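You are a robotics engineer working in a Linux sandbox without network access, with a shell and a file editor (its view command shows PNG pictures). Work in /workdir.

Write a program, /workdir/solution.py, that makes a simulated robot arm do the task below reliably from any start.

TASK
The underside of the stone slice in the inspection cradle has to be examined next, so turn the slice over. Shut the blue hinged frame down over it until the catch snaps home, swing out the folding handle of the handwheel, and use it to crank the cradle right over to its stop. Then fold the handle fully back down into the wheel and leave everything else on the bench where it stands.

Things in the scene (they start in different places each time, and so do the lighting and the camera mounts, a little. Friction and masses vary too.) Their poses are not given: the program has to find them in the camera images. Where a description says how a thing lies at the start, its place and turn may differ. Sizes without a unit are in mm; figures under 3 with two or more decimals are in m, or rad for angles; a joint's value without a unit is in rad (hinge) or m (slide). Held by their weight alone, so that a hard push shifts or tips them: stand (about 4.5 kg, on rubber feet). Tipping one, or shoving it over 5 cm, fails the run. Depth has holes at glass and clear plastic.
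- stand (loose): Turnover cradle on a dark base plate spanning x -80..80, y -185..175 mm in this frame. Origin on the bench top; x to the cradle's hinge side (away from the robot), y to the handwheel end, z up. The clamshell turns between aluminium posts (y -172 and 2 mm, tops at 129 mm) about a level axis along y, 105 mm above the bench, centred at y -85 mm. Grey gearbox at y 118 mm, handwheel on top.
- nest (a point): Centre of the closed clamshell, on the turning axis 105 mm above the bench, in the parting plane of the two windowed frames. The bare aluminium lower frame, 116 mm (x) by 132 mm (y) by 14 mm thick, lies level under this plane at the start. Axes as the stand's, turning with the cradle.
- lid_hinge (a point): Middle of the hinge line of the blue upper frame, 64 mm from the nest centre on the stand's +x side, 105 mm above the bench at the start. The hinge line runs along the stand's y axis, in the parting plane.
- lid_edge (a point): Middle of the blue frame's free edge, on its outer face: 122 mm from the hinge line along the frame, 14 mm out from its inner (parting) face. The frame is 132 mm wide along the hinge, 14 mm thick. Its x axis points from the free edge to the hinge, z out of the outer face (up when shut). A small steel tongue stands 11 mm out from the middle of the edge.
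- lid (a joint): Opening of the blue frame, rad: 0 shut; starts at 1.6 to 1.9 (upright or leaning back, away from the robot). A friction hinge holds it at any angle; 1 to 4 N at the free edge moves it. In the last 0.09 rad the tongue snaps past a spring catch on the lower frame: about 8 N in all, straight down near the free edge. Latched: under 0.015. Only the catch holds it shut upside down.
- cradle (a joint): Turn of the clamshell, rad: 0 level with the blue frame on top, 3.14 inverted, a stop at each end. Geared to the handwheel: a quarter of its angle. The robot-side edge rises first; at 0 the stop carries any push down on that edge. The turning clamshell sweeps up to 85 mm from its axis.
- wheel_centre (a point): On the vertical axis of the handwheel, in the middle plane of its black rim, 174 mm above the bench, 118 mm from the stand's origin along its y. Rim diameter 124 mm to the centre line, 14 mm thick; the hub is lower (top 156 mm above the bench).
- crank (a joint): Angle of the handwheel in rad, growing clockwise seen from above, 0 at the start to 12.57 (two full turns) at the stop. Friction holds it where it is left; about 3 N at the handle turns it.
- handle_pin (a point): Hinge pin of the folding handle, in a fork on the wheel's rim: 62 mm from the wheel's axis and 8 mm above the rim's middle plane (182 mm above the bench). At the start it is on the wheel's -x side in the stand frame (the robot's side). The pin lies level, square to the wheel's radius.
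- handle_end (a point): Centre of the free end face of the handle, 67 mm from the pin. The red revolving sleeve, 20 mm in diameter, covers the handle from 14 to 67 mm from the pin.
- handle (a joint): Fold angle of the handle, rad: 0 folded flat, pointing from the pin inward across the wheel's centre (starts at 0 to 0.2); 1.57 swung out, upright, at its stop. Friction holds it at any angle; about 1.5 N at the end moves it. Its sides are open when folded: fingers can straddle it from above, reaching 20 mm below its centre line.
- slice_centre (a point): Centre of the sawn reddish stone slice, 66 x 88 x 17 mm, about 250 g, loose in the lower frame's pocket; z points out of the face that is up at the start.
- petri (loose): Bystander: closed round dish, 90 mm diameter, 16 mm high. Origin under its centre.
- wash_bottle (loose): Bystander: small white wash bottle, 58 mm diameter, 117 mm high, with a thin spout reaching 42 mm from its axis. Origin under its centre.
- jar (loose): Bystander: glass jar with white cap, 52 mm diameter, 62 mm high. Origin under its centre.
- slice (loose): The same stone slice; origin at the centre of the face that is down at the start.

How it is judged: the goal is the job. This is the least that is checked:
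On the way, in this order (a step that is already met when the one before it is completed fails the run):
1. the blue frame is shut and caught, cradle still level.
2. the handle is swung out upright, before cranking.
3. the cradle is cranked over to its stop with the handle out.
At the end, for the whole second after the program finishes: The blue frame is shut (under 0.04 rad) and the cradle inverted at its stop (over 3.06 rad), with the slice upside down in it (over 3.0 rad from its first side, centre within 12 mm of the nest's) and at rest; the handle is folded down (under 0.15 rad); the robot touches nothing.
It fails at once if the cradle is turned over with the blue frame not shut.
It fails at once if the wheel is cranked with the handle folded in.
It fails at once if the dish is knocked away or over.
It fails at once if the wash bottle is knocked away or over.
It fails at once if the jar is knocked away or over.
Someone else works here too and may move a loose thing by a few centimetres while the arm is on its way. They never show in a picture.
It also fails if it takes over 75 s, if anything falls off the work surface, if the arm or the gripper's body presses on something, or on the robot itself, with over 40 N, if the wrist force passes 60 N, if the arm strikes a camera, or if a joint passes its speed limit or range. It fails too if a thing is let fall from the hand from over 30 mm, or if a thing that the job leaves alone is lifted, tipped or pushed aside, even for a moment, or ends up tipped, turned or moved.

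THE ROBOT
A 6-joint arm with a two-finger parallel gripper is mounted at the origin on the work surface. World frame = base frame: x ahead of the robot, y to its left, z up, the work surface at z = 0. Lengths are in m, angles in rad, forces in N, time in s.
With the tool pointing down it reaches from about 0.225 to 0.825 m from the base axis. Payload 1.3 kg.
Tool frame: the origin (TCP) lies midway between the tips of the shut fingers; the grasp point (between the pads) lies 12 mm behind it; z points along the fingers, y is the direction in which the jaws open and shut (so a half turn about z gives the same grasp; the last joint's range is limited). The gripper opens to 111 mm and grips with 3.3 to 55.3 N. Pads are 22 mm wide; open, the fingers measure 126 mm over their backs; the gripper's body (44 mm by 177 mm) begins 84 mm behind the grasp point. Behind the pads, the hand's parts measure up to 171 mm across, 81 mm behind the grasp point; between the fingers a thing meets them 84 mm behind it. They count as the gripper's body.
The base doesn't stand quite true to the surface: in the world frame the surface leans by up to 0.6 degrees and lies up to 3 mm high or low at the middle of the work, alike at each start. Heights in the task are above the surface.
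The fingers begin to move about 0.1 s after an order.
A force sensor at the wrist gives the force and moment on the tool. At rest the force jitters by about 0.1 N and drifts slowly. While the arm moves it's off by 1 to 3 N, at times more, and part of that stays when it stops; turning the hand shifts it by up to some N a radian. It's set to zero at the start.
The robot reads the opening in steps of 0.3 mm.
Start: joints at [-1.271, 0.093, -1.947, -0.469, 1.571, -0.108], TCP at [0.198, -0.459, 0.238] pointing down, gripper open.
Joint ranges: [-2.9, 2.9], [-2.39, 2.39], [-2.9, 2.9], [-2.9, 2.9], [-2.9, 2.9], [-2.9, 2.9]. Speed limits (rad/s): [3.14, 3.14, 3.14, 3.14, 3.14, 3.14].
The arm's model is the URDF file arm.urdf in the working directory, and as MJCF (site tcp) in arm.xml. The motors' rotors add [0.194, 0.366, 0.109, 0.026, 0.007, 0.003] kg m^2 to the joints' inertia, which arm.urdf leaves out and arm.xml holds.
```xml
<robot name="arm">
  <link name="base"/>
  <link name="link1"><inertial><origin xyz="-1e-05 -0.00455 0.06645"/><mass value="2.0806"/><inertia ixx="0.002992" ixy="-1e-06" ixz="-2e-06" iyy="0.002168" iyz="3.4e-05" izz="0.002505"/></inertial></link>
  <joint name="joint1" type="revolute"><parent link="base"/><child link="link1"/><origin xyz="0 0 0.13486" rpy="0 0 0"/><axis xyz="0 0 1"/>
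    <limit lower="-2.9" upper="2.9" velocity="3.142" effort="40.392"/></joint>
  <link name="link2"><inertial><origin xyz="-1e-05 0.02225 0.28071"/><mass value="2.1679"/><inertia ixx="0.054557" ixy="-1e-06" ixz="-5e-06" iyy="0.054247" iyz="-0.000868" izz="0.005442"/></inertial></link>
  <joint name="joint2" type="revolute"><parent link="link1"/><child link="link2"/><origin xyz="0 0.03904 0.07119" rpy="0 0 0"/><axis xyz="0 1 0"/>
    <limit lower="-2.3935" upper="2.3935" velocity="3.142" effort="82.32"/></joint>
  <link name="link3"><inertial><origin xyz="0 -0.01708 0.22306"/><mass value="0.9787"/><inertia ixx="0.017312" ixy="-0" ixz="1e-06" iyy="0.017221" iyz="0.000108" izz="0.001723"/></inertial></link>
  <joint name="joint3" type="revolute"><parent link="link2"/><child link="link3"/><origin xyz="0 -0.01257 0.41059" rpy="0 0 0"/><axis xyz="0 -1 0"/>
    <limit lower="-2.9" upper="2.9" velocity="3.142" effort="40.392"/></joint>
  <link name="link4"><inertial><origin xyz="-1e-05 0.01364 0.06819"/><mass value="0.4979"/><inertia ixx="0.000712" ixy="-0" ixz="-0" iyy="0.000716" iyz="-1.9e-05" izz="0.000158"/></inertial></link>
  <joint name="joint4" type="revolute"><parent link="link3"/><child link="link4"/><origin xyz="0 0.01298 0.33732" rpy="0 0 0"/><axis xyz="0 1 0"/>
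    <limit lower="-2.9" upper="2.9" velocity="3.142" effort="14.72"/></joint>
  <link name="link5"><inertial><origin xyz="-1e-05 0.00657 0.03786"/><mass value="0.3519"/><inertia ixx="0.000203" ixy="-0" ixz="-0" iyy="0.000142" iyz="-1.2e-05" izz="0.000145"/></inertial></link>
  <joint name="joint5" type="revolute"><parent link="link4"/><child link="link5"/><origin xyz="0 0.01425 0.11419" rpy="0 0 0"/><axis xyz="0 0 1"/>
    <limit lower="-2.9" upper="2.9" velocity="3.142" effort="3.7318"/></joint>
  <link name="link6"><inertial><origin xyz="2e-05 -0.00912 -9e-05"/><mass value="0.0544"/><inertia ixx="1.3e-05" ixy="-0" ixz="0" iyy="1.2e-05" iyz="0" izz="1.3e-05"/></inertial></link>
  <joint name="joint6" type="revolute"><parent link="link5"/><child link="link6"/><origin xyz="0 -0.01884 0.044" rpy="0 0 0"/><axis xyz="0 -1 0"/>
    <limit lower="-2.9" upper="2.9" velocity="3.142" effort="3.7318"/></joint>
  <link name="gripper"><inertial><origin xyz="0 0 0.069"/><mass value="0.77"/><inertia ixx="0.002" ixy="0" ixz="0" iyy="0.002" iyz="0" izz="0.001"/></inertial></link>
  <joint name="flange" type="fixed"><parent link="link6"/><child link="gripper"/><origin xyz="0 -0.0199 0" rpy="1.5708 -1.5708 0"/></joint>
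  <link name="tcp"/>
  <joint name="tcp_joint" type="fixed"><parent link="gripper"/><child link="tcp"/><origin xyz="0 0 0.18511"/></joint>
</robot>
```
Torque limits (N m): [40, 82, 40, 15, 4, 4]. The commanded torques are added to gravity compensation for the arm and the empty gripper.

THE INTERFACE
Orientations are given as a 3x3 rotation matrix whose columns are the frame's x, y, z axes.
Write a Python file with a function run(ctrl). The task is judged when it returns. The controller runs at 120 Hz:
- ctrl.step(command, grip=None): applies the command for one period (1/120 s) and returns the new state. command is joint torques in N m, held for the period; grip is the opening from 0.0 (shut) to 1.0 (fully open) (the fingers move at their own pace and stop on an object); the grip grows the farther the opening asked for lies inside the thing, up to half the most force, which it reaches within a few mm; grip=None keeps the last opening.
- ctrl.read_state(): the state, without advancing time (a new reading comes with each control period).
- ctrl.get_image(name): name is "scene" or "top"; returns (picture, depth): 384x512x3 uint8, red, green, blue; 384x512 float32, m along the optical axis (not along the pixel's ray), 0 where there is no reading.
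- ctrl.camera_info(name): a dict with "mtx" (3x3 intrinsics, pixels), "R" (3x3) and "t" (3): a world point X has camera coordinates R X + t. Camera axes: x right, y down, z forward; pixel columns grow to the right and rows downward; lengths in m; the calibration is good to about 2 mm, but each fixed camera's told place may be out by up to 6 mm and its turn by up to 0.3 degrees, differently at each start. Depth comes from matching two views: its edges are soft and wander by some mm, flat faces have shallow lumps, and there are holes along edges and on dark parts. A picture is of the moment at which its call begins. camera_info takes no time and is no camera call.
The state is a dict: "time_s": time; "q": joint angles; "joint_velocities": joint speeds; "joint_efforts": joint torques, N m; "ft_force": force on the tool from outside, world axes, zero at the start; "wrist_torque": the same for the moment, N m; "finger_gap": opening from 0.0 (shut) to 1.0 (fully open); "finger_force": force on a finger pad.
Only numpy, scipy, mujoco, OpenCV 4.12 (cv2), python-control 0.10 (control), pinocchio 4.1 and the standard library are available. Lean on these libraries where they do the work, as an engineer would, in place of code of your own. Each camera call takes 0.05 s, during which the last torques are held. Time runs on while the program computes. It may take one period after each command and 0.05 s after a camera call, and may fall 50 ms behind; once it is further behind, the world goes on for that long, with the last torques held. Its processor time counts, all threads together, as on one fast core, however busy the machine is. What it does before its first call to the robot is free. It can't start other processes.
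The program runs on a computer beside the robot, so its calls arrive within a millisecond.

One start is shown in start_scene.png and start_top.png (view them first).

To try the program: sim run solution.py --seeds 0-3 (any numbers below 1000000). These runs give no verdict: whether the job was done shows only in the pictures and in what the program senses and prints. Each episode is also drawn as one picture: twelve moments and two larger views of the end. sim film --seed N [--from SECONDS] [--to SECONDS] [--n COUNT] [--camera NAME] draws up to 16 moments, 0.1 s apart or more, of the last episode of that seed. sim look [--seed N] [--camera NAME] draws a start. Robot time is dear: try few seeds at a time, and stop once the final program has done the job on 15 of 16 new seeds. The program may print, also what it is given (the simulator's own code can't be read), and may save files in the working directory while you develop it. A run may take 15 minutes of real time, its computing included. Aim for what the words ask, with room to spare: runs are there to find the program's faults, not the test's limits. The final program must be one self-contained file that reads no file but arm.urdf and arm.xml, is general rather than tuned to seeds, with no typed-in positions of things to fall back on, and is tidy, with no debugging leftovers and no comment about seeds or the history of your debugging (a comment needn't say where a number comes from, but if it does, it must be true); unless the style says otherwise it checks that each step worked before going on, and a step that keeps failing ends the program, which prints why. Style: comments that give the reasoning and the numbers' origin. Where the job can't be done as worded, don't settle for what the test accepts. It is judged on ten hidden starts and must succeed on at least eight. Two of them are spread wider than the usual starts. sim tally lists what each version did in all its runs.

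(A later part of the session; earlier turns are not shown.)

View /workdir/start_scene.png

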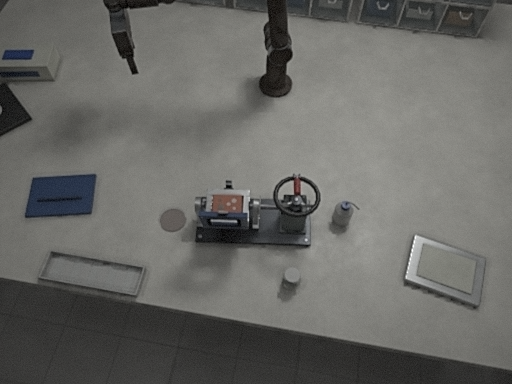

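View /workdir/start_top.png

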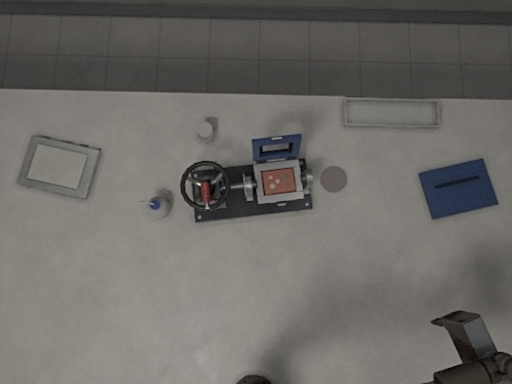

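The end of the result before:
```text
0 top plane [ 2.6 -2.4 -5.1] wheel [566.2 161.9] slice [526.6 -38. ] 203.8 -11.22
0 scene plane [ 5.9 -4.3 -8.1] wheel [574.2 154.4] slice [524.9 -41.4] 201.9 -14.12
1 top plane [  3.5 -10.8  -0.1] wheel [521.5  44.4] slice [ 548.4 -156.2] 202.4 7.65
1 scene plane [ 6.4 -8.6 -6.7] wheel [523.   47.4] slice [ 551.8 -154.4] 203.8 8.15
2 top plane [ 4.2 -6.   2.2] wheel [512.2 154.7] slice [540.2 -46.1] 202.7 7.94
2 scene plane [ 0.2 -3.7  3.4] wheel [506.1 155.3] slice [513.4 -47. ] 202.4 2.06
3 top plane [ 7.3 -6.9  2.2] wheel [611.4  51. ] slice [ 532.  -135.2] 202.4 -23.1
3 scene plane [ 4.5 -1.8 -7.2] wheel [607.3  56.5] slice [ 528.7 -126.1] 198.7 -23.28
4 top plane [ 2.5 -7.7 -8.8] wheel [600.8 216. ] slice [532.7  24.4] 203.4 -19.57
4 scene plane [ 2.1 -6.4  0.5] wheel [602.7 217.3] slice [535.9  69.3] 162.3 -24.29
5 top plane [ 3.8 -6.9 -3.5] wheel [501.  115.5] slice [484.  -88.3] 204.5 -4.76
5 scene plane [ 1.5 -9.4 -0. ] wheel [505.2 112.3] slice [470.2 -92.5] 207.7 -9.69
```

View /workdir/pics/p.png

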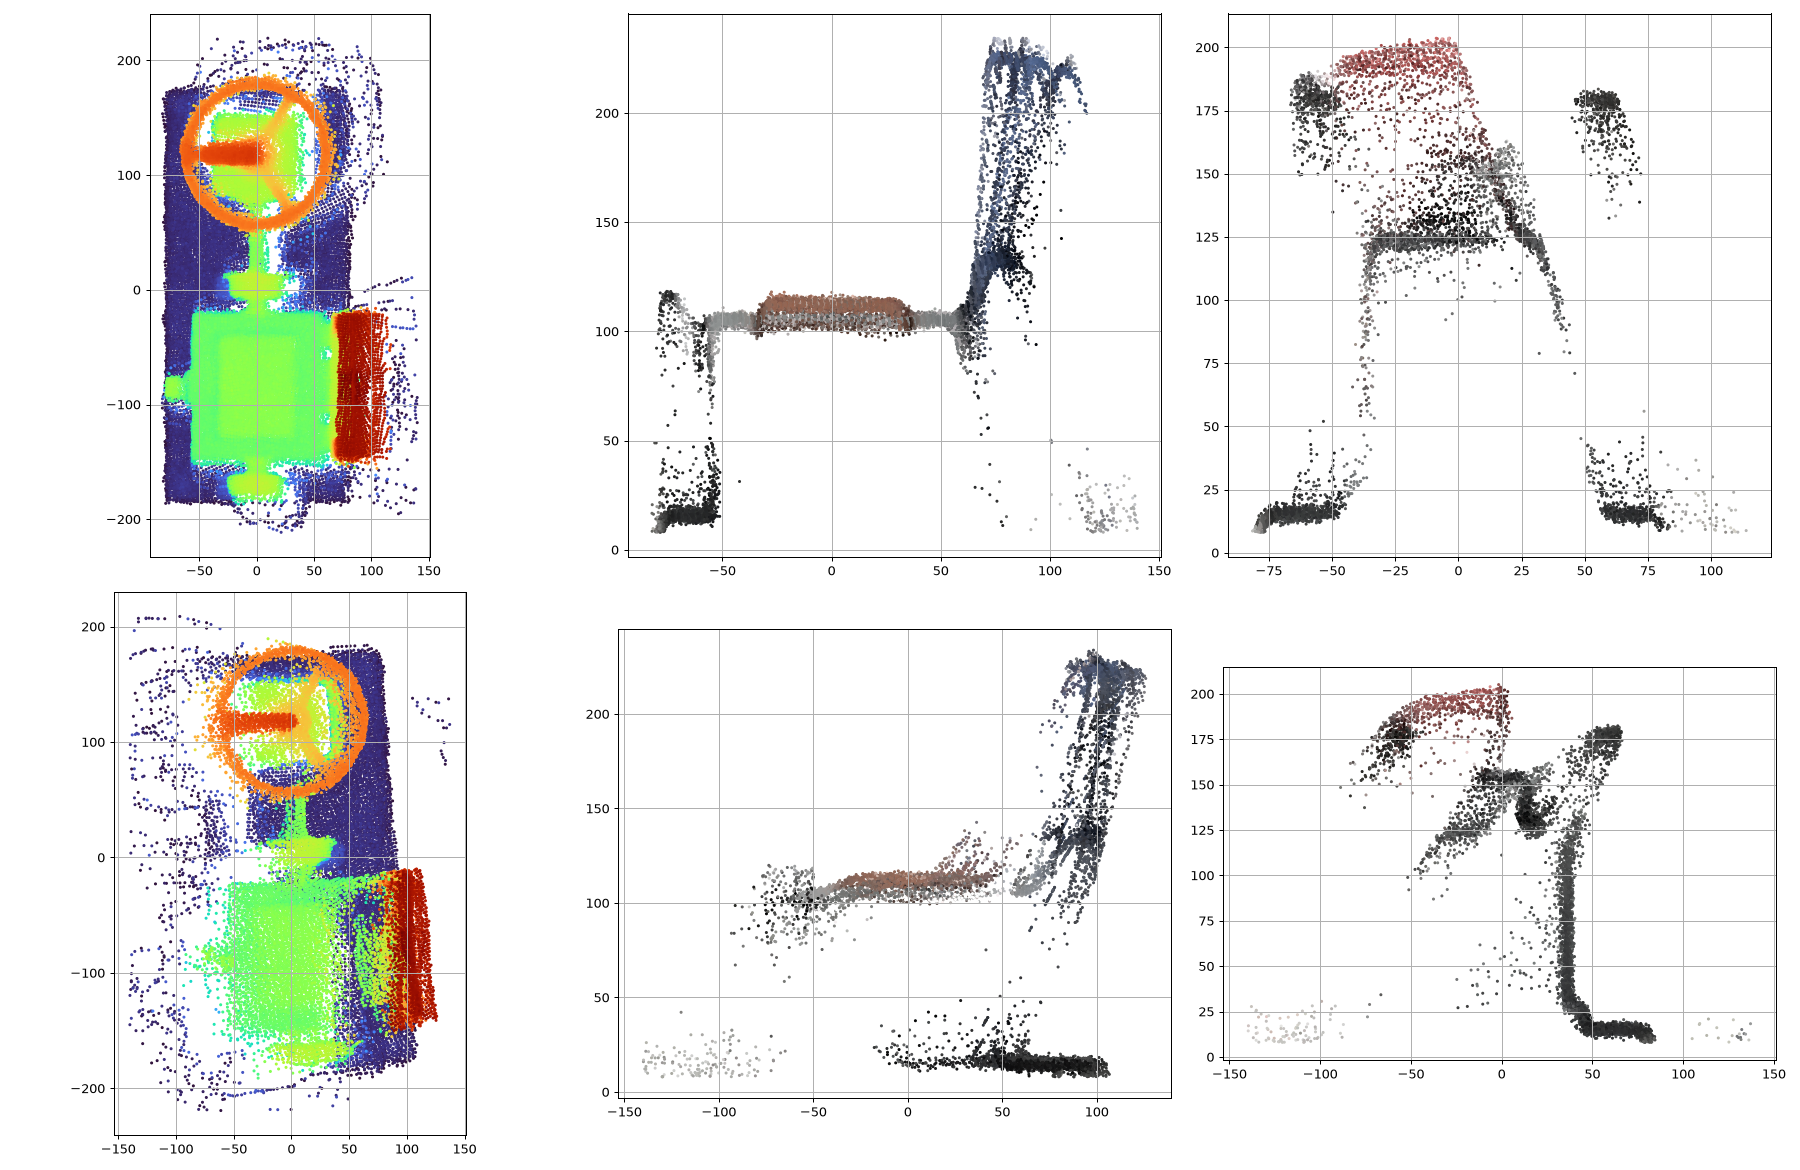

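```bash
cd /workdir; cat > dev/ident.py <<'E'
import numpy as np, mujoco, pickle
from scipy.spatial.transform import Rotation as Rot
m=mujoco.MjModel.from_xml_path('/workdir/arm.xml'); m.opt.gravity[:]=0; d=mujoco.MjData(m)
def kin(q,v=0):
    d.qpos[:]=q; d.qvel[:]=v; mujoco.mj_forward(m,d)
    J=np.zeros((6,6)); mujoco.mj_jacSite(m,d,J[:3],J[3:],0)
    M=np.zeros((6,6)); 
    for i in range(6): mujoco.mj_mulM(m,d,M[i],np.eye(6)[i])
    return d.site_xpos[0].copy(),d.site_xmat[0].reshape(3,3).copy(),J,M,d.qfrc_bias.copy()
def ik(p,R,q):
    q=q.copy()
    for _ in range(100):
        x,Q,J,_,_=kin(q); e=np.r_[p-x,Rot.from_matrix(R@Q.T).as_rotvec()]
        dq=np.linalg.solve(J,e); q+=dq*min(1,.2/abs(dq).max())
    return q
def run(ctrl):
    q0=np.array([-1.271, 0.093, -1.947, -0.469, 1.571, -0.108])
    print(kin(q0)[:2])
    R=np.diag([-1.,1,-1]); 
    qa=ik(np.array([.5,0,.33]),R,q0+[1.27,0,0,0,0,0]); qb=ik(np.array([.5,0,.33]),np.diag([1.,-1,-1]),q0+[1.27,0,0,0,0,0]); print(qa,qb)
    qa[5]=(qa[5]+np.pi/2)%np.pi-np.pi/2
    s=ctrl.read_state(); log=[]; q0=s['q']
    def go(f,T,g=None):
        nonlocal s
        for i in range(int(T*120)):
            t=i/120; h=1e-3; r=f(t); v=(f(t+h)-f(t-h))/2/h; a=(f(t+h)+f(t-h)-2*r)/h/h
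            x,Q,J,M,b=kin(s['q'],s['joint_velocities'])
            tau=M@(a+400*(r-s['q'])+32*(v-s['joint_velocities']))+b+np.array([0,0,0,8,8,4])*(r-s['q'])
            log.append(np.r_[s['time_s'],s['q'],s['joint_velocities'],r,tau,s['joint_efforts'],s['ft_force'],s['wrist_torque'],s['finger_gap'],s['finger_force']])
            s=ctrl.step(tau,g)
    def mj(u): u=np.clip(u,0,1); return u**3*(10-15*u+6*u*u)
    go(lambda t:q0+(qa-q0)*mj(t/2.5),3.2,.4)
    out={n:dict(info=ctrl.camera_info(n),f=[ctrl.get_image(n) for _ in range(3)]) for n in('top','scene')}
    pickle.dump(out,open('/workdir/data/cap10.pkl','wb')); s=ctrl.read_state()
    A=np.array([.1,.05,.05,.1,.15,.3])
    go(lambda t:qa+A*np.sin(np.pi*t/4)**2*np.sin(t*np.array([3,2.5,3.5,2,3.2,2.8])),4,0.)
    go(lambda t:qa+.3*A*np.sin(np.pi*t/5)**2*np.sin(t*np.array([2,2.5,1.5,2.2,1.8,2.8])),5,1.)
    go(lambda t:qa,.5)
    np.save('/workdir/data/id.npy',log)
E
sim run dev/ident.py --seeds 0 --film
cat > dev/pid.py <<'E'
import numpy as np,sys; sys.path.insert(0,'dev')
import matplotlib.pyplot as plt
from ident import kin
L=np.load('data/id.npy'); t=L[:,0];q=L[:,1:7];v=L[:,7:13];r=L[:,13:19];tau=L[:,19:25];F=L[:,31:34]
a=np.gradient(v,t,axis=0)
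res=np.array([tau[i]-(lambda k:k[3]@a[i]+k[4])(kin(q[i],v[i])) for i in range(len(t))])
from scipy.ndimage import uniform_filter1d as u
res=u(res,7,axis=0)
fig,ax=plt.subplots(4,4,figsize=(20,13));ax=ax.ravel()
for j in range(6):
    ax[j].scatter(v[:,j],res[:,j],c=t,s=4); ax[j].grid(); ax[6+j].plot(t,r[:,j]-q[:,j]); ax[6+j].plot(t,v[:,j]*.02)
ax[12].plot(t,F);ax[13].plot(t,L[:,34:37]);ax[14].plot(t,L[:,37:]);ax[15].plot(t[1:],np.diff(t))
plt.tight_layout();plt.savefig('pics/p.png',dpi=85)
E
python dev/pid.py; python dev/view.py 10; ls pics
```

View /workdir/pics/p.png

View /workdir/pics/v10.png

```text
seed 0: ran (14.3 s)
  peaks (forces smoothed over 0.04 s; joint_speed as a share of its limit): {'wrist_N': 3.07, 'joint_speed': 0.28}
  printed:
    (array([ 0.19816705, -0.45909282,  0.23845541]), array([[ 3.96583948e-01, -9.17998449e-01,  1.37810780e-04],
           [-9.17998442e-01, -3.96583907e-01,  2.56195344e-04],
           [-1.80533391e-04, -2.28113043e-04, -9.99999958e-01]]))
    [-0.10760784  0.01821999 -1.73960633 -0.1870296   1.57079998 -3.24920416] [-0.10760727  0.01822005 -1.73960665 -0.18703076  1.57079267 -0.10761094]
seed 0 drawn, picture: /workdir/pics/film_7_0.png
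1 run
top 0.0020678106
scene 0.0025378386
film_7_0.png
look_1.png
look_2.png
p.png
v0.png
v10.png
v2.png
```

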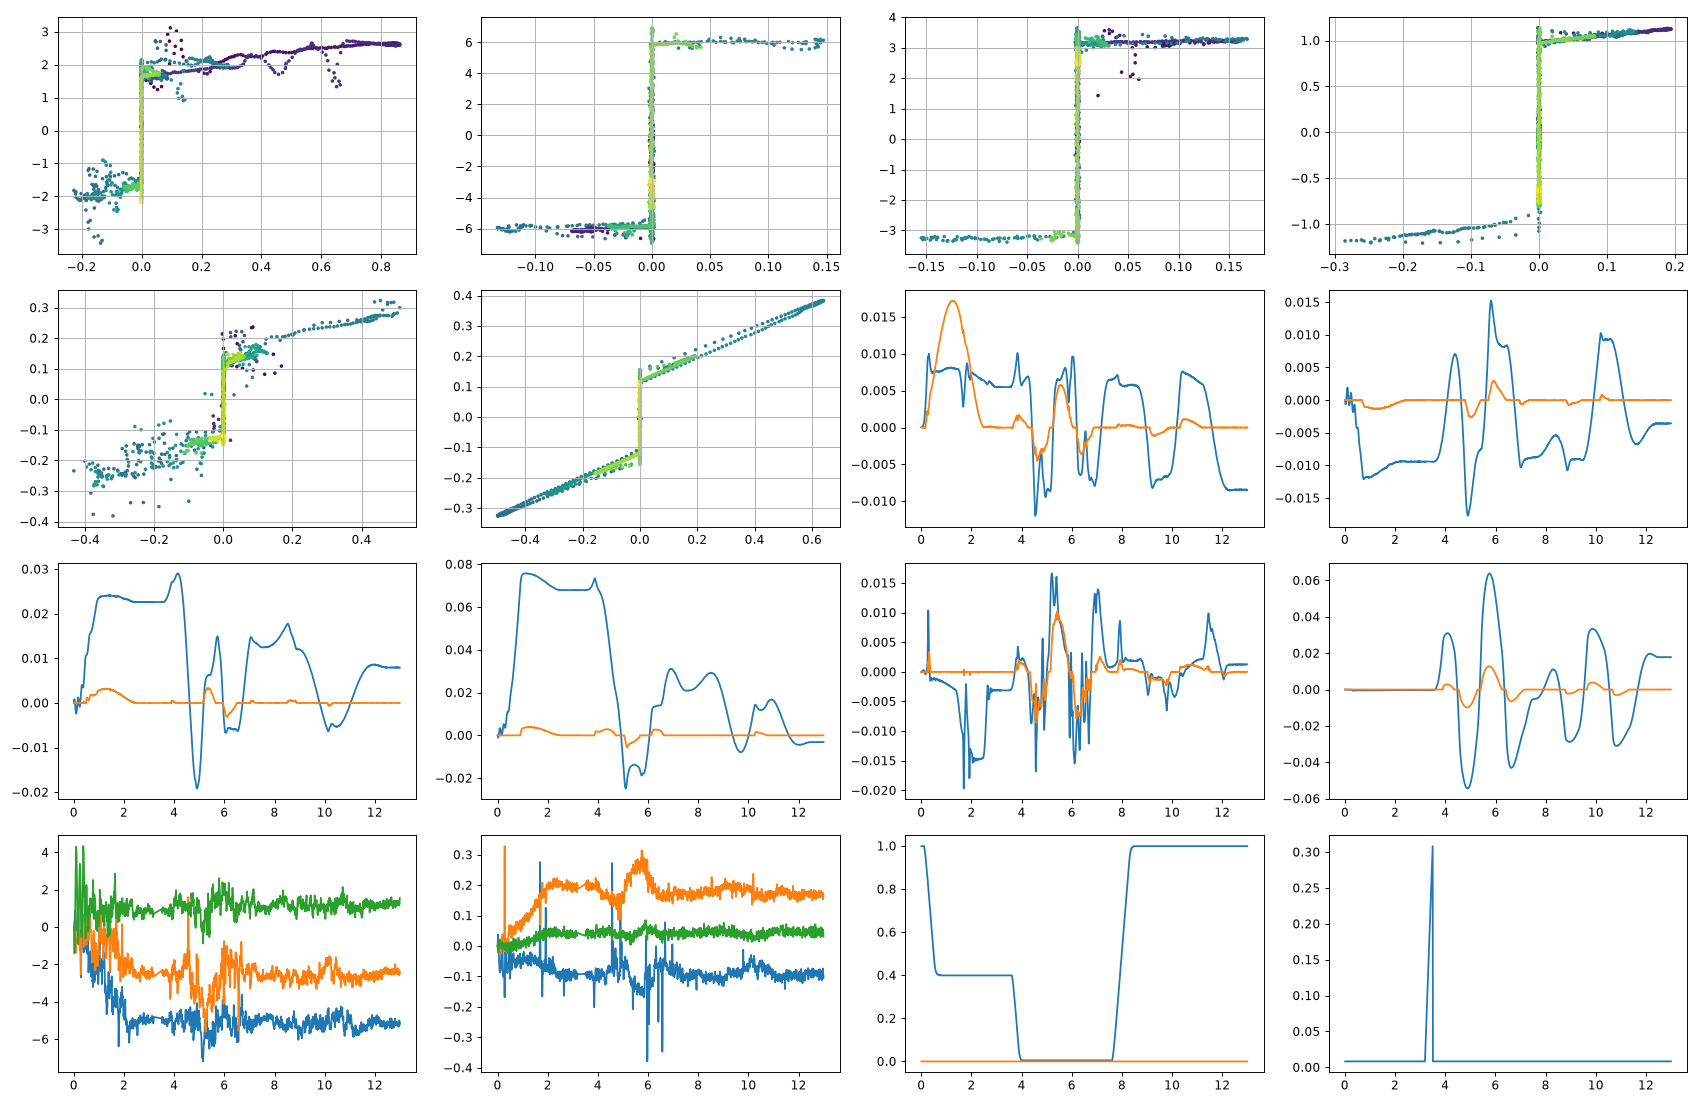

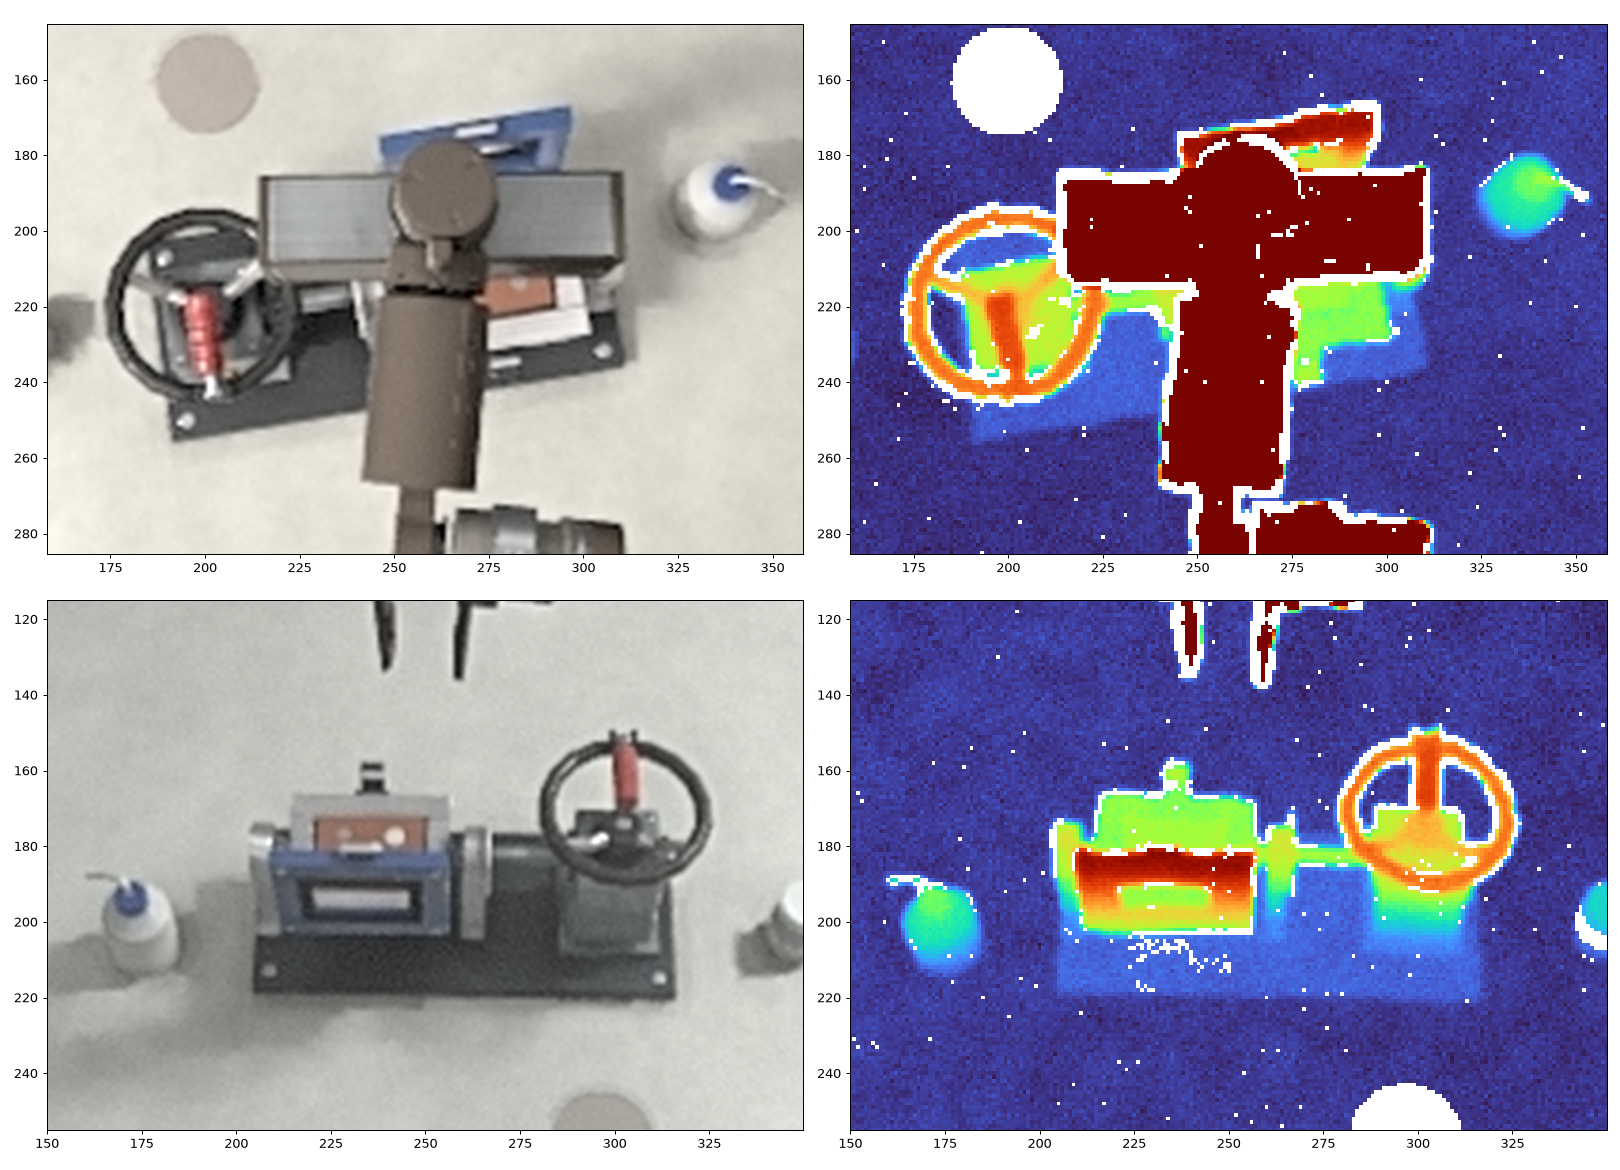

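```bash
cd /workdir; cat > dev/pid2.py <<'E'
import numpy as np,sys; sys.path.insert(0,'dev')
import matplotlib.pyplot as plt
from ident import kin
L=np.load('data/id.npy'); t=L[:,0];q=L[:,1:7];v=L[:,7:13];r=L[:,13:19];tau=L[:,19:25];ef=L[:,25:31]
dq=np.gradient(q,t,axis=0)
fig,ax=plt.subplots(6,4,figsize=(22,14))
for j in range(6):
  for c,(a,b) in enumerate([(0,1),(4.3,5.8)]):
    m=(t>=a)&(t<b)
    ax[j,2*c].plot(t[m],v[m,j],'.-');ax[j,2*c].plot(t[m],dq[m,j]);ax[j,2*c+1].plot(t[m],tau[m,j],'.-');ax[j,2*c+1].plot(t[m],ef[m,j]-ef[m,j].mean())
plt.tight_layout();plt.savefig('pics/p.png',dpi=85)
print(np.round(kin(q[-1])[3],3))
E
python dev/pid2.py
```

View /workdir/pics/p.png

View /workdir/pics/film_7_0.png

```text
[[ 6.550e-01 -6.800e-02 -1.100e-02  5.000e-03  4.100e-02 -1.000e-03]
 [-6.800e-02  1.313e+00 -3.640e-01  8.700e-02  0.000e+00 -0.000e+00]
 [-1.100e-02 -3.640e-01  5.630e-01 -1.200e-01 -0.000e+00  0.000e+00]
 [ 5.000e-03  8.700e-02 -1.200e-01  6.900e-02  0.000e+00 -0.000e+00]
 [ 4.100e-02  0.000e+00 -0.000e+00  0.000e+00  1.800e-02  0.000e+00]
 [-1.000e-03 -0.000e+00  0.000e+00 -0.000e+00  0.000e+00  4.000e-03]]
```

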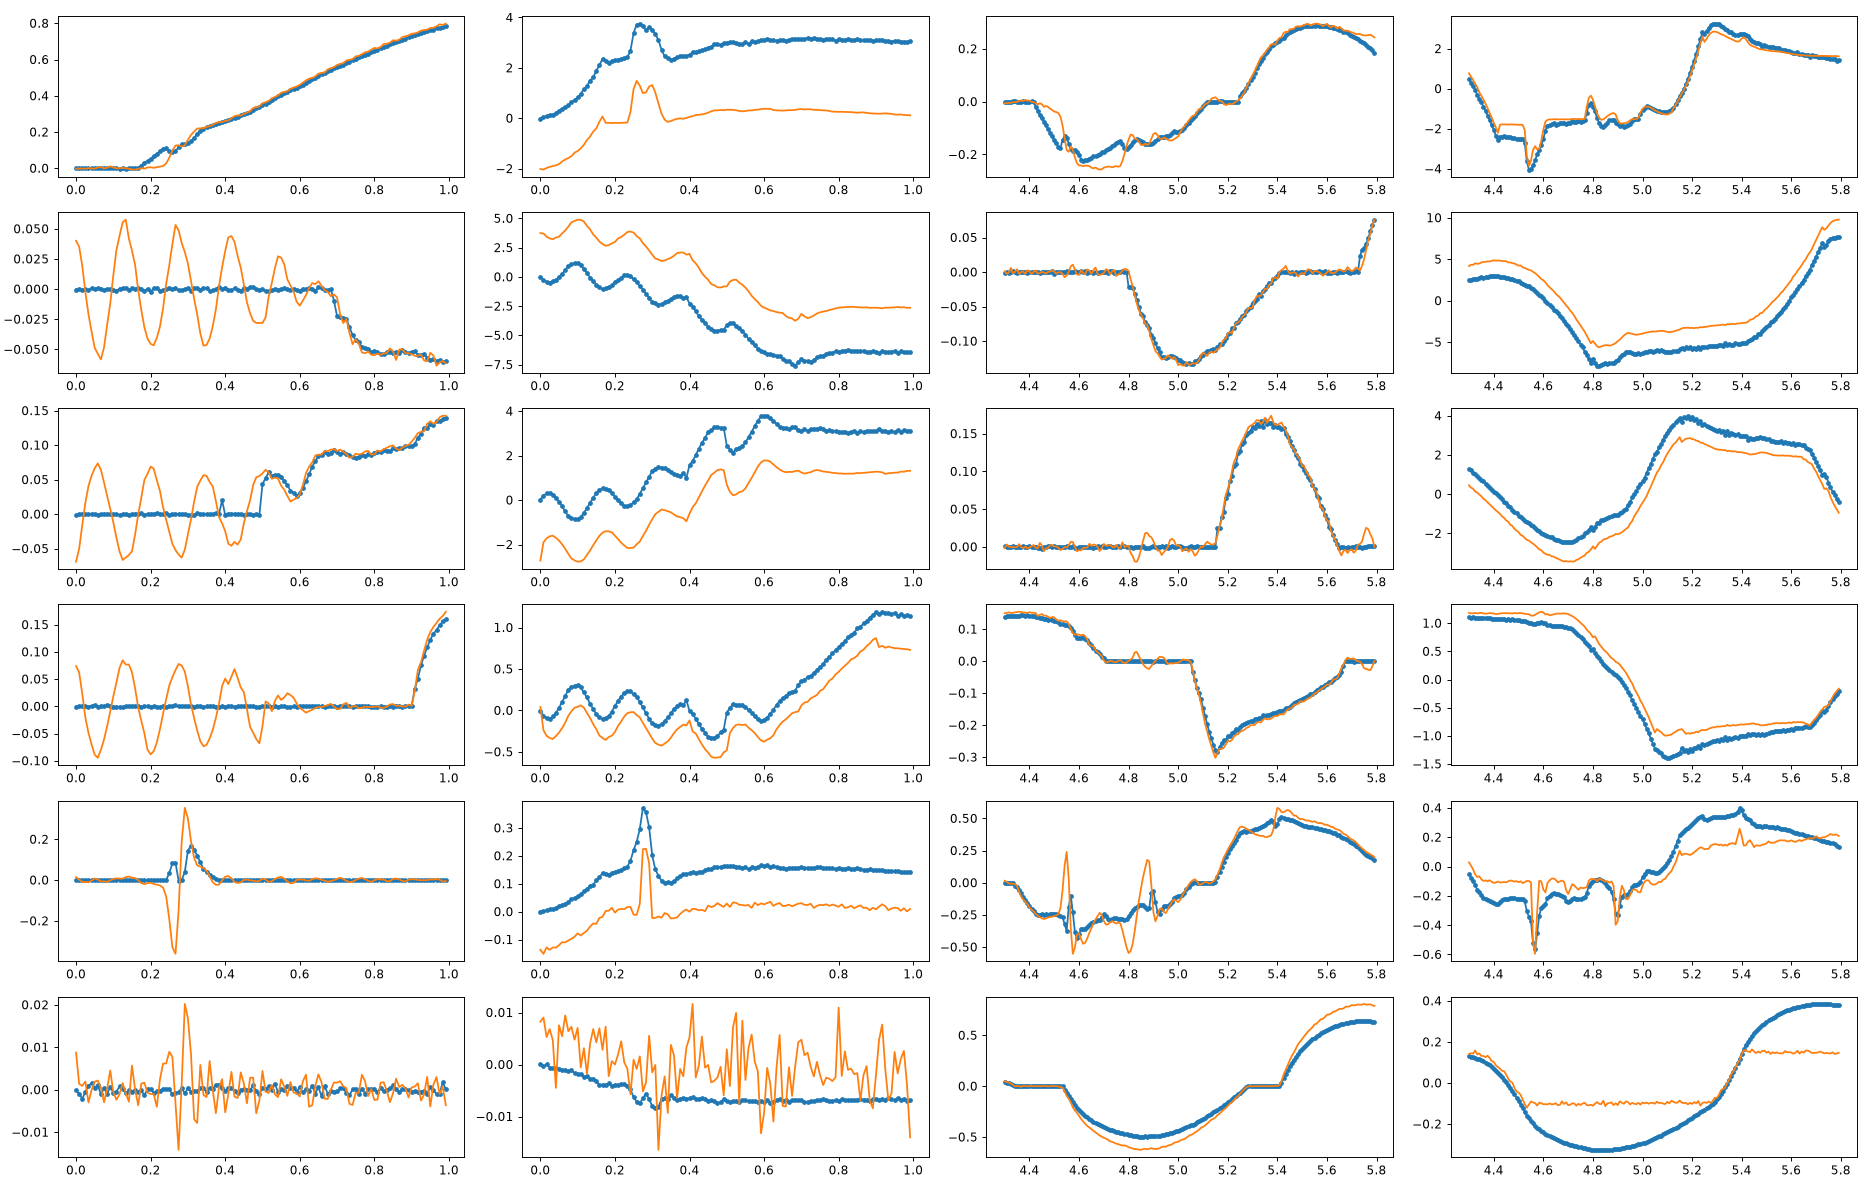

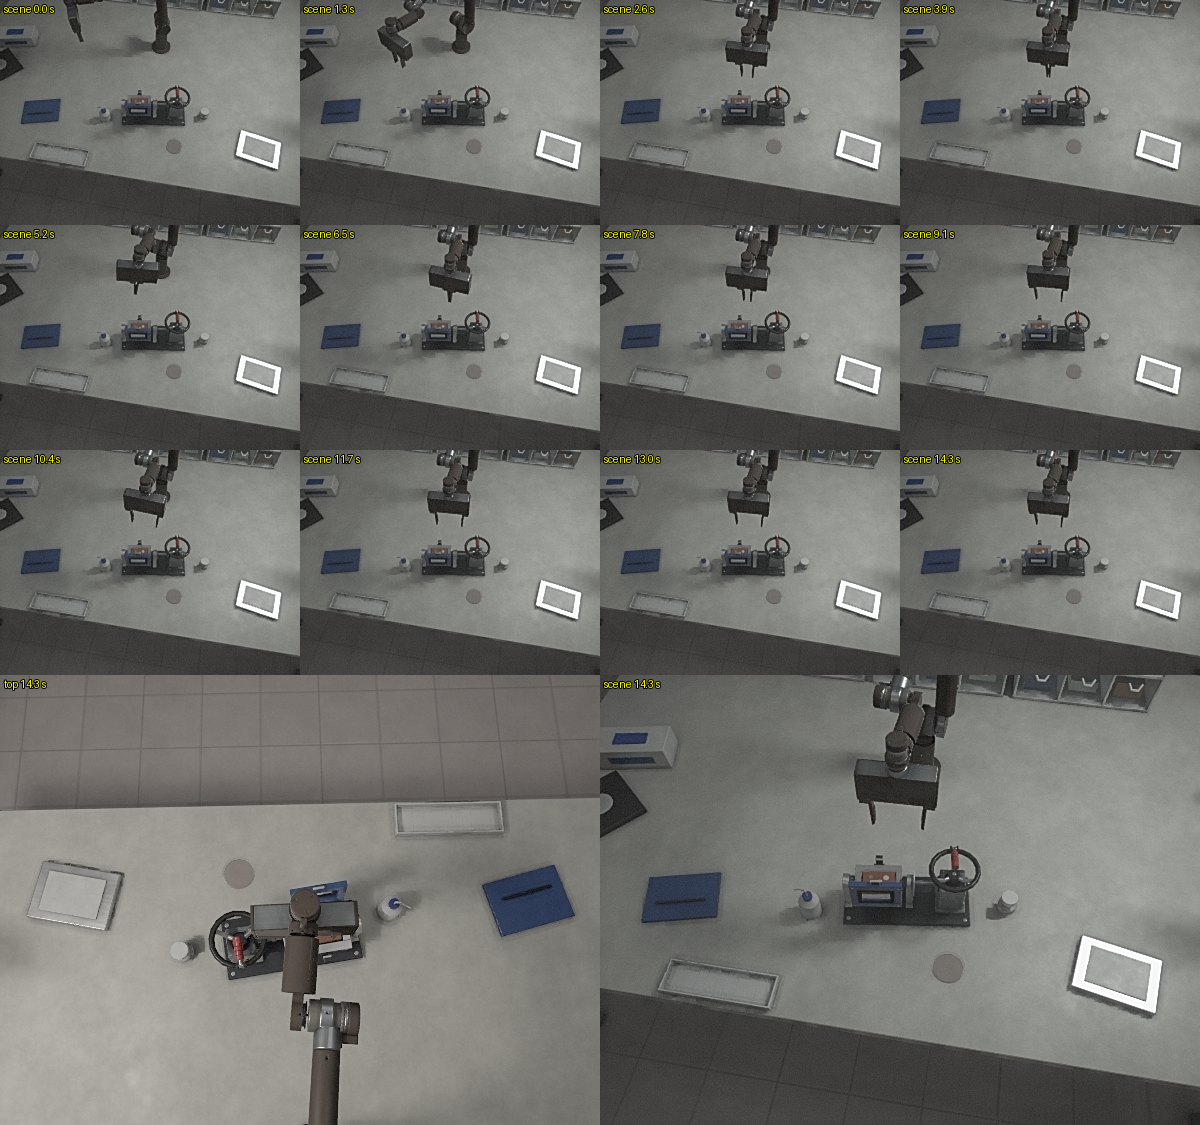

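```bash
cd /workdir; cat > solution.py <<'E'
"""Turn the stone slice over: shut the lid, swing out the handle, crank, fold the handle.

The stand is found by fitting its shape to the depth pictures, and is looked at again
before every contact because someone may have moved it. The cameras' told places are out
by several mm, so heights are corrected by touch and every contact move yields to the
wrist force. The tool points straight down throughout, jaws along the stand's y axis:
turning the hand would shift the force sensor's zero.

Units are m, rad, N, s. Unless said otherwise, points are in the stand's frame.
"""
import os

import cv2
import mujoco
import numpy as np
from scipy.optimize import least_squares
from scipy.spatial.transform import Rotation

DT = 1 / 120
EX, EY, EZ = np.eye(3)

# Geometry given in the task.
NEST = np.array([0.0, -0.085, 0.105])
HINGE = NEST + 0.064 * EX
LID_LENGTH, FRAME_THICK = 0.122, 0.014
FRAME_HALF = np.array([0.058, 0.066])
WHEEL = np.array([0.0, 0.118, 0.174])
WHEEL_RADIUS, RIM_RADIUS = 0.062, 0.007
PIN_HEIGHT = 0.182
SLEEVE_FROM, SLEEVE_TO, SLEEVE_RADIUS = 0.014, 0.067, 0.010
UPRIGHT, CRANK_TRAVEL = np.pi / 2, 4 * np.pi
FULL_OPENING, PAD_HALF, GRASP_DEPTH = 0.111, 0.011, 0.012

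# Not given in the task; read off the depth pictures.
PLATE_TOP, GEARBOX_HALF, GEARBOX_TOP = 0.015, 0.036, 0.124


class StepFailed(Exception):
    """A step did not work; the message says why."""


def smooth(u):
    """Minimum-jerk progress from 0 to 1."""
    u = min(max(u, 0.0), 1.0)
    return u ** 3 * (10 - 15 * u + 6 * u * u)


def beyond(value, band):
    """The part of a value that lies outside +-band."""
    return value - np.clip(value, -band, band)


class Frame:
    """A rigid transform; out() maps this frame's points to its parent, into() back."""

    def __init__(self, rot, pos):
        self.rot, self.pos = np.asarray(rot, float), np.asarray(pos, float)

    @staticmethod
    def planar(x, y, yaw):
        c, s = np.cos(yaw), np.sin(yaw)
        return Frame([[c, -s, 0], [s, c, 0], [0, 0, 1]], [x, y, 0])

    def out(self, points):
        return points @ self.rot.T + self.pos

    def into(self, points):
        return (points - self.pos) @ self.rot

    def inverse(self):
        return Frame(self.rot.T, -self.pos @ self.rot)

    def __matmul__(self, other):
        return Frame(self.rot @ other.rot, self.out(other.pos))


def lid_axes(angle):
    """Directions along the lid (hinge to free edge) and out of its outer face."""
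    c, s = np.cos(angle), np.sin(angle)
    return np.array([-c, 0, s]), np.array([s, 0, c])


def outward(crank):
    """Direction from the wheel's axis to the pin: -x at 0, then clockwise from above."""
    return np.array([-np.cos(crank), np.sin(crank), 0.0])


def handle_line(fold, crank):
    """The handle's pin and the direction from it to the free end."""
    pin = np.array([WHEEL[0], WHEEL[1], PIN_HEIGHT]) + WHEEL_RADIUS * outward(crank)
    return pin, np.sin(fold) * EZ - np.cos(fold) * outward(crank)


# ---------------------------------------------------------------------------- vision

def box_distance(points, centre, half):
    """Signed distance from points to an axis-aligned box."""
    d = np.abs(points - centre) - half
    return np.linalg.norm(np.maximum(d, 0), axis=1) + np.minimum(d.max(axis=1), 0)


def stand_distance(points, shut):
    """Signed distance to the bench and the stand's plate, gearbox, clamshell and rim."""
    plate = box_distance(points, [0, -0.005, -0.1], [0.080, 0.180, 0.1 + PLATE_TOP])
    gearbox = box_distance(points, [0, WHEEL[1], 0], [GEARBOX_HALF, GEARBOX_HALF, GEARBOX_TOP])
    if shut:
        shell = box_distance(points, NEST, [*FRAME_HALF, FRAME_THICK])
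    else:
        shell = box_distance(points, NEST - FRAME_THICK / 2 * EZ, [*FRAME_HALF, FRAME_THICK / 2])
    return np.minimum.reduce([points[:, 2], plate, gearbox, shell, rim_distance(points)])


def rim_distance(points):
    d = points - WHEEL
    return np.hypot(np.hypot(d[:, 0], d[:, 1]) - WHEEL_RADIUS, d[:, 2]) - RIM_RADIUS


def thin(points, count):
    """About `count` of the points at most, to keep the fits quick."""
    return points[::max(1, len(points) // count)]


def fit_bench(points):
    """A frame whose z = 0 plane is the bench top, from world points."""
    points = thin(points, 6000)
    design = np.c_[points[:, :2], np.ones(len(points))]
    plane = np.zeros(3)
    for tolerance in (0.025, 0.010, 0.005, 0.005):    # narrows to about twice the depth noise
        near = np.abs(points[:, 2] - design @ plane) < tolerance
        plane = np.linalg.lstsq(design[near], points[near, 2], rcond=None)[0]
    return Frame(Rotation.from_rotvec([plane[1], -plane[0], 0]).as_matrix(), plane[2] * EZ)


def find_stand(points, shut):
    """The stand's frame, from points in a frame that has the bench top at z = 0."""
    # The rim is the only ring at its height: correlate a plan view of that layer with a ring.
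    cell = 0.004
    layer = points[np.abs(points[:, 2] - WHEEL[2]) < 0.010, :2]
    if len(layer) < 60:
        raise StepFailed("the handwheel is not in view")
    corner = layer.min(axis=0) - 0.08
    cells = np.round((layer - corner) / cell).astype(int)
    plan = np.zeros(cells.max(axis=0) + 21, np.float32)
    plan[cells[:, 0], cells[:, 1]] = 1
    radii = cell * np.hypot(*np.mgrid[-18:19, -18:19])
    ring = np.exp(-((radii - WHEEL_RADIUS) / RIM_RADIUS) ** 2).astype(np.float32)
    score = cv2.filter2D(plan, -1, ring, borderType=cv2.BORDER_CONSTANT)
    hub = np.r_[corner + cell * np.array(np.unravel_index(score.argmax(), score.shape)), 0]

    def about_hub(pose):
        return Frame.planar(*pose) @ Frame.planar(-WHEEL[0], -WHEEL[1], 0)

    # Then try every heading about the hub, and refine the best by robust least squares.
    raised = points[(np.linalg.norm(points[:, :2] - hub[:2], axis=1) < 0.33) & (points[:, 2] > 0.01)]
    sample = thin(raised, 400)
    yaw = min(np.radians(np.arange(-180, 180, 5)), key=lambda a: np.minimum(
        np.abs(stand_distance(about_hub([*hub[:2], a]).into(sample), shut)), 0.01).sum())
    local = about_hub([*hub[:2], yaw]).into(points)
    sample = thin(points[(np.abs(local[:, 0]) < 0.10) & (np.abs(local[:, 1]) < 0.205)], 3000)
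    fit = least_squares(lambda pose: stand_distance(about_hub(pose).into(sample), shut),
                        [*hub[:2], yaw], loss="cauchy", f_scale=0.003, x_scale=[1, 1, 5],
                        ftol=1e-4, max_nfev=20)
    stand = about_hub(fit.x)
    on_rim = np.sum(np.abs(rim_distance(stand.into(raised))) < 0.004)
    if on_rim < 100 or np.mean(np.abs(fit.fun) < 0.004) < 0.45:
        raise StepFailed("nothing in the pictures fits the stand's shape")
    return stand


class View:
    """One look at the stand: its world frame and coloured points in that frame."""

    def __init__(self, stand, points, colours):
        self.stand, self.points = stand, points
        red, green, blue = colours.T
        self.red = (red > 1.35 * green) & (red > 1.35 * blue)
        self.blue = blue > 1.25 * red

    def lid_angle(self):
        """Opening of the lid, good to a few hundredths of a radian."""
        rel = self.points[self.blue] - HINGE
        rel = thin(rel[(np.abs(rel[:, 1]) < FRAME_HALF[1]) & (np.linalg.norm(rel, axis=1) < 0.15)], 400)
        if len(rel) < 40:
            raise StepFailed("the blue frame is not in view")

        def misfit(angle):
            along, normal = lid_axes(angle)
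            half = np.array([LID_LENGTH, FRAME_THICK]) / 2
            return np.minimum(np.abs(box_distance(np.c_[rel @ along, rel @ normal], half, half)), 0.008).sum()

        return min(np.arange(0, 2.3, 0.02), key=misfit)

    def shell_top(self):
        """Slope of the closed clamshell's top (+ if its -x edge is high), and its blue share.

        Taken along the two side bars, which lie between the window and the frame's sides.
        """
        x, y, z = (self.points - NEST).T
        bars = (np.abs(x) < 0.048) & (np.abs(np.abs(y) - 0.053) < 0.007) & (np.abs(z - FRAME_THICK) < 0.025)
        if bars.sum() < 60:
            raise StepFailed("the clamshell is not lying level where it should")
        fit = least_squares(lambda p: p[0] - p[1] * x[bars] - z[bars], [FRAME_THICK, 0],
                            loss="soft_l1", f_scale=0.002)
        return fit.x[1], self.blue[bars].mean()

    def handle_angles(self):
        """Fold angle of the handle and angle of the wheel (+-pi), from the red sleeve."""
        rel = self.points - WHEEL
        sleeve = self.points[self.red & (np.hypot(rel[:, 0], rel[:, 1]) < 0.085) & (rel[:, 2] > 0.004)]
        if len(sleeve) < 15:
            raise StepFailed("the red handle is not in view")

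        def misfit(angles):
            pin, axis = handle_line(*angles)
            along = (sleeve - pin) @ axis
            off = np.linalg.norm(sleeve - pin - np.outer(along, axis), axis=1)
            ends = np.abs(along - (SLEEVE_FROM + SLEEVE_TO) / 2) - (SLEEVE_TO - SLEEVE_FROM) / 2
            return np.maximum(off - SLEEVE_RADIUS, ends)

        middle = np.median(sleeve, axis=0) - WHEEL
        crank = np.arctan2(middle[1], -middle[0])
        fold = min(np.arange(0, 1.7, 0.05), key=lambda a: np.minimum(np.abs(misfit([a, crank])), 0.006).sum())
        return least_squares(misfit, [fold, crank], loss="cauchy", f_scale=0.002, max_nfev=15).x


class Eyes:
    """Both cameras, registered to each other on the stand at the first look."""

    CAMERAS = ("top", "scene")

    def __init__(self, ctrl, arm):
        self.ctrl, self.arm = ctrl, arm
        # Each camera's error is independent of the other's, so the mean of their two
        # answers is the best guess. `bench` is that first stand frame, and `mounts` say
        # where each camera is in it.
        self.mounts, seen = {}, []
        for name in self.CAMERAS:
            info = ctrl.camera_info(name)
            told = Frame(info["R"], info["t"]).inverse()
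            points, _ = self.cloud(name, told, frames=3)
            reach = np.hypot(points[:, 0], points[:, 1])
            points = points[(points[:, 0] > 0.1) & (reach > 0.2) & (reach < 0.9)]
            bench = fit_bench(points)
            seen.append(bench @ find_stand(bench.into(points), shut=False))
            self.mounts[name] = seen[-1].inverse() @ told
        if np.linalg.norm(seen[0].out(WHEEL) - seen[1].out(WHEEL)) > 0.03:
            raise StepFailed("the two cameras disagree on where the stand is")
        self.bench = Frame(Rotation.from_matrix([s.rot for s in seen]).mean().as_matrix(),
                           np.mean([s.pos for s in seen], axis=0))

    def cloud(self, name, mount, frames):
        """Points and colours, averaged over some pictures, without the soft depth edges."""
        shots = [self.ctrl.get_image(name) for _ in range(frames)]
        depth = np.mean([d for _, d in shots], axis=0)
        valid = np.all([d > 0 for _, d in shots], axis=0)
        rows, cols = np.nonzero(valid)
        k = self.ctrl.camera_info(name)["mtx"]
        z = depth[valid]
        points = mount.out(np.c_[(cols - k[0, 2]) / k[0, 0] * z, (rows - k[1, 2]) / k[1, 1] * z, z])
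        # Nothing of the stand is higher than the upright handle's end, 249 mm.
        keep = (points[:, 2] > -0.03) & (points[:, 2] < 0.265)
        rows, cols = rows[keep], cols[keep]
        return points[keep], np.mean([picture[rows, cols] for picture, _ in shots], axis=0)

    def look(self, shut):
        """Find the stand afresh. The arm must be at rest: its torques are held meanwhile."""
        clouds = []
        for name in self.CAMERAS:
            points, colours = self.cloud(name, self.mounts[name], frames=2)
            # The stand is 0.37 m long and may have been moved by some cm.
            near = (np.abs(points[:, 0]) < 0.22) & (np.abs(points[:, 1]) < 0.30)
            clouds.append((points[near], colours[near]))
            self.arm.hold(DT)
        points, colours = (np.vstack(part) for part in zip(*clouds))
        stand = find_stand(points, shut)
        return View(self.bench @ stand, stand.into(points), colours)

    def correct(self, shift):
        """Apply a world shift that touch has shown between the seen and the real stand."""
        self.bench = Frame(self.bench.rot, self.bench.pos + shift)
E
cat > dev/tper.py <<'E'
import sys,pickle,time,numpy as np; sys.path.insert(0,'.')
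from solution import *
class C:
    def __init__(s,k): s.D=pickle.load(open(f'data/cap{k}.pkl','rb')); s.i=0
    def camera_info(s,n): return s.D[n]['info']
    def get_image(s,n): s.i+=1; f=s.D[n]['f']; return f[s.i%len(f)]
    def hold(s,t):pass
np.set_printoptions(precision=4,suppress=True)
yaw=lambda f:round(np.degrees(np.arctan2(f.rot[1,0],f.rot[0,0])),2)
if __name__=='__main__':
  for k in range(6):
    c=C(k); t=time.time(); e=Eyes(c,c); t1=time.time(); v=e.look(False); t2=time.time()
    for n in e.CAMERAS:
        i=c.camera_info(n); s=Frame(i['R'],i['t']).inverse()@e.mounts[n].inverse(); print('   ',n,s.out(WHEEL),yaw(s))
    print(k,e.bench.out(WHEEL),yaw(e.bench),v.stand.out(WHEEL),yaw(v.stand),v.lid_angle(),v.handle_angles(),v.shell_top(),t1-t,t2-t1)
    if k==2:
        e.ctrl=C(10); v=e.look(False);print('occl',v.stand.out(WHEEL),yaw(v.stand),v.lid_angle(),v.handle_angles())
E
OMP_NUM_THREADS=1 python dev/tper.py
```

```text
    top [0.5673 0.1618 0.1688] -10.86
    scene [0.574  0.154  0.1657] -11.15
0 [0.5707 0.1579 0.1673] -11.0 [0.5703 0.1562 0.1673] -11.07 1.74 [0.1849 0.055 ] (np.float64(-0.00535258706020241), np.float64(0.0)) 0.10806608200073242 0.06557989120483398
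    top [0.5225 0.0422 0.1736] 8.34
    scene [0.524  0.0452 0.1671] 7.7
1 [0.5233 0.0437 0.1703] 8.02 [0.5238 0.0435 0.1704] 7.9 1.8800000000000001 [0.0637 0.107 ] (np.float64(-0.0002397999555271134), np.float64(0.0)) 0.12309765815734863 0.06332087516784668
    top [0.514  0.1536 0.1753] 7.67
    scene [0.5055 0.1548 0.1769] 7.7
2 [0.5098 0.1542 0.1761] 7.69 [0.5097 0.1555 0.1761] 7.81 1.62 [0.1013 0.0357] (np.float64(0.015284838972699145), np.float64(0.0)) 0.11010265350341797 0.05192422866821289
occl [0.5093 0.1564 0.1761] 7.64 1.6400000000000001 [0.1024 0.0118]
    top [0.6131 0.0501 0.1767] -23.2
    scene [0.608  0.0554 0.1672] -23.89
3 [0.6106 0.0528 0.172 ] -23.55 [0.6104 0.053  0.172 ] -23.32 1.72 [0.1648 0.0442] (np.float64(-0.009573120941543502), np.float64(0.0)) 0.10711908340454102 0.056433677673339844
    top [0.6028 0.2175 0.1638] -19.43
    scene [0.6021 0.216  0.1734] -19.86
4 [0.6025 0.2167 0.1686] -19.65 [0.6021 0.2165 0.1686] -19.58 1.78 [0.0125 0.0015] (np.float64(0.004744407461382908), np.float64(0.0)) 0.1135094165802002 0.055130720138549805
    top [0.5023 0.1141 0.1698] -4.51
    scene [0.5045 0.1132 0.1729] -4.47
5 [0.5034 0.1136 0.1714] -4.49 [0.5036 0.1138 0.1714] -4.43 1.6600000000000001 [0.1759 0.0299] (np.float64(0.00920498414399565), np.float64(0.0)) 0.12169003486633301 0.04773259162902832
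```

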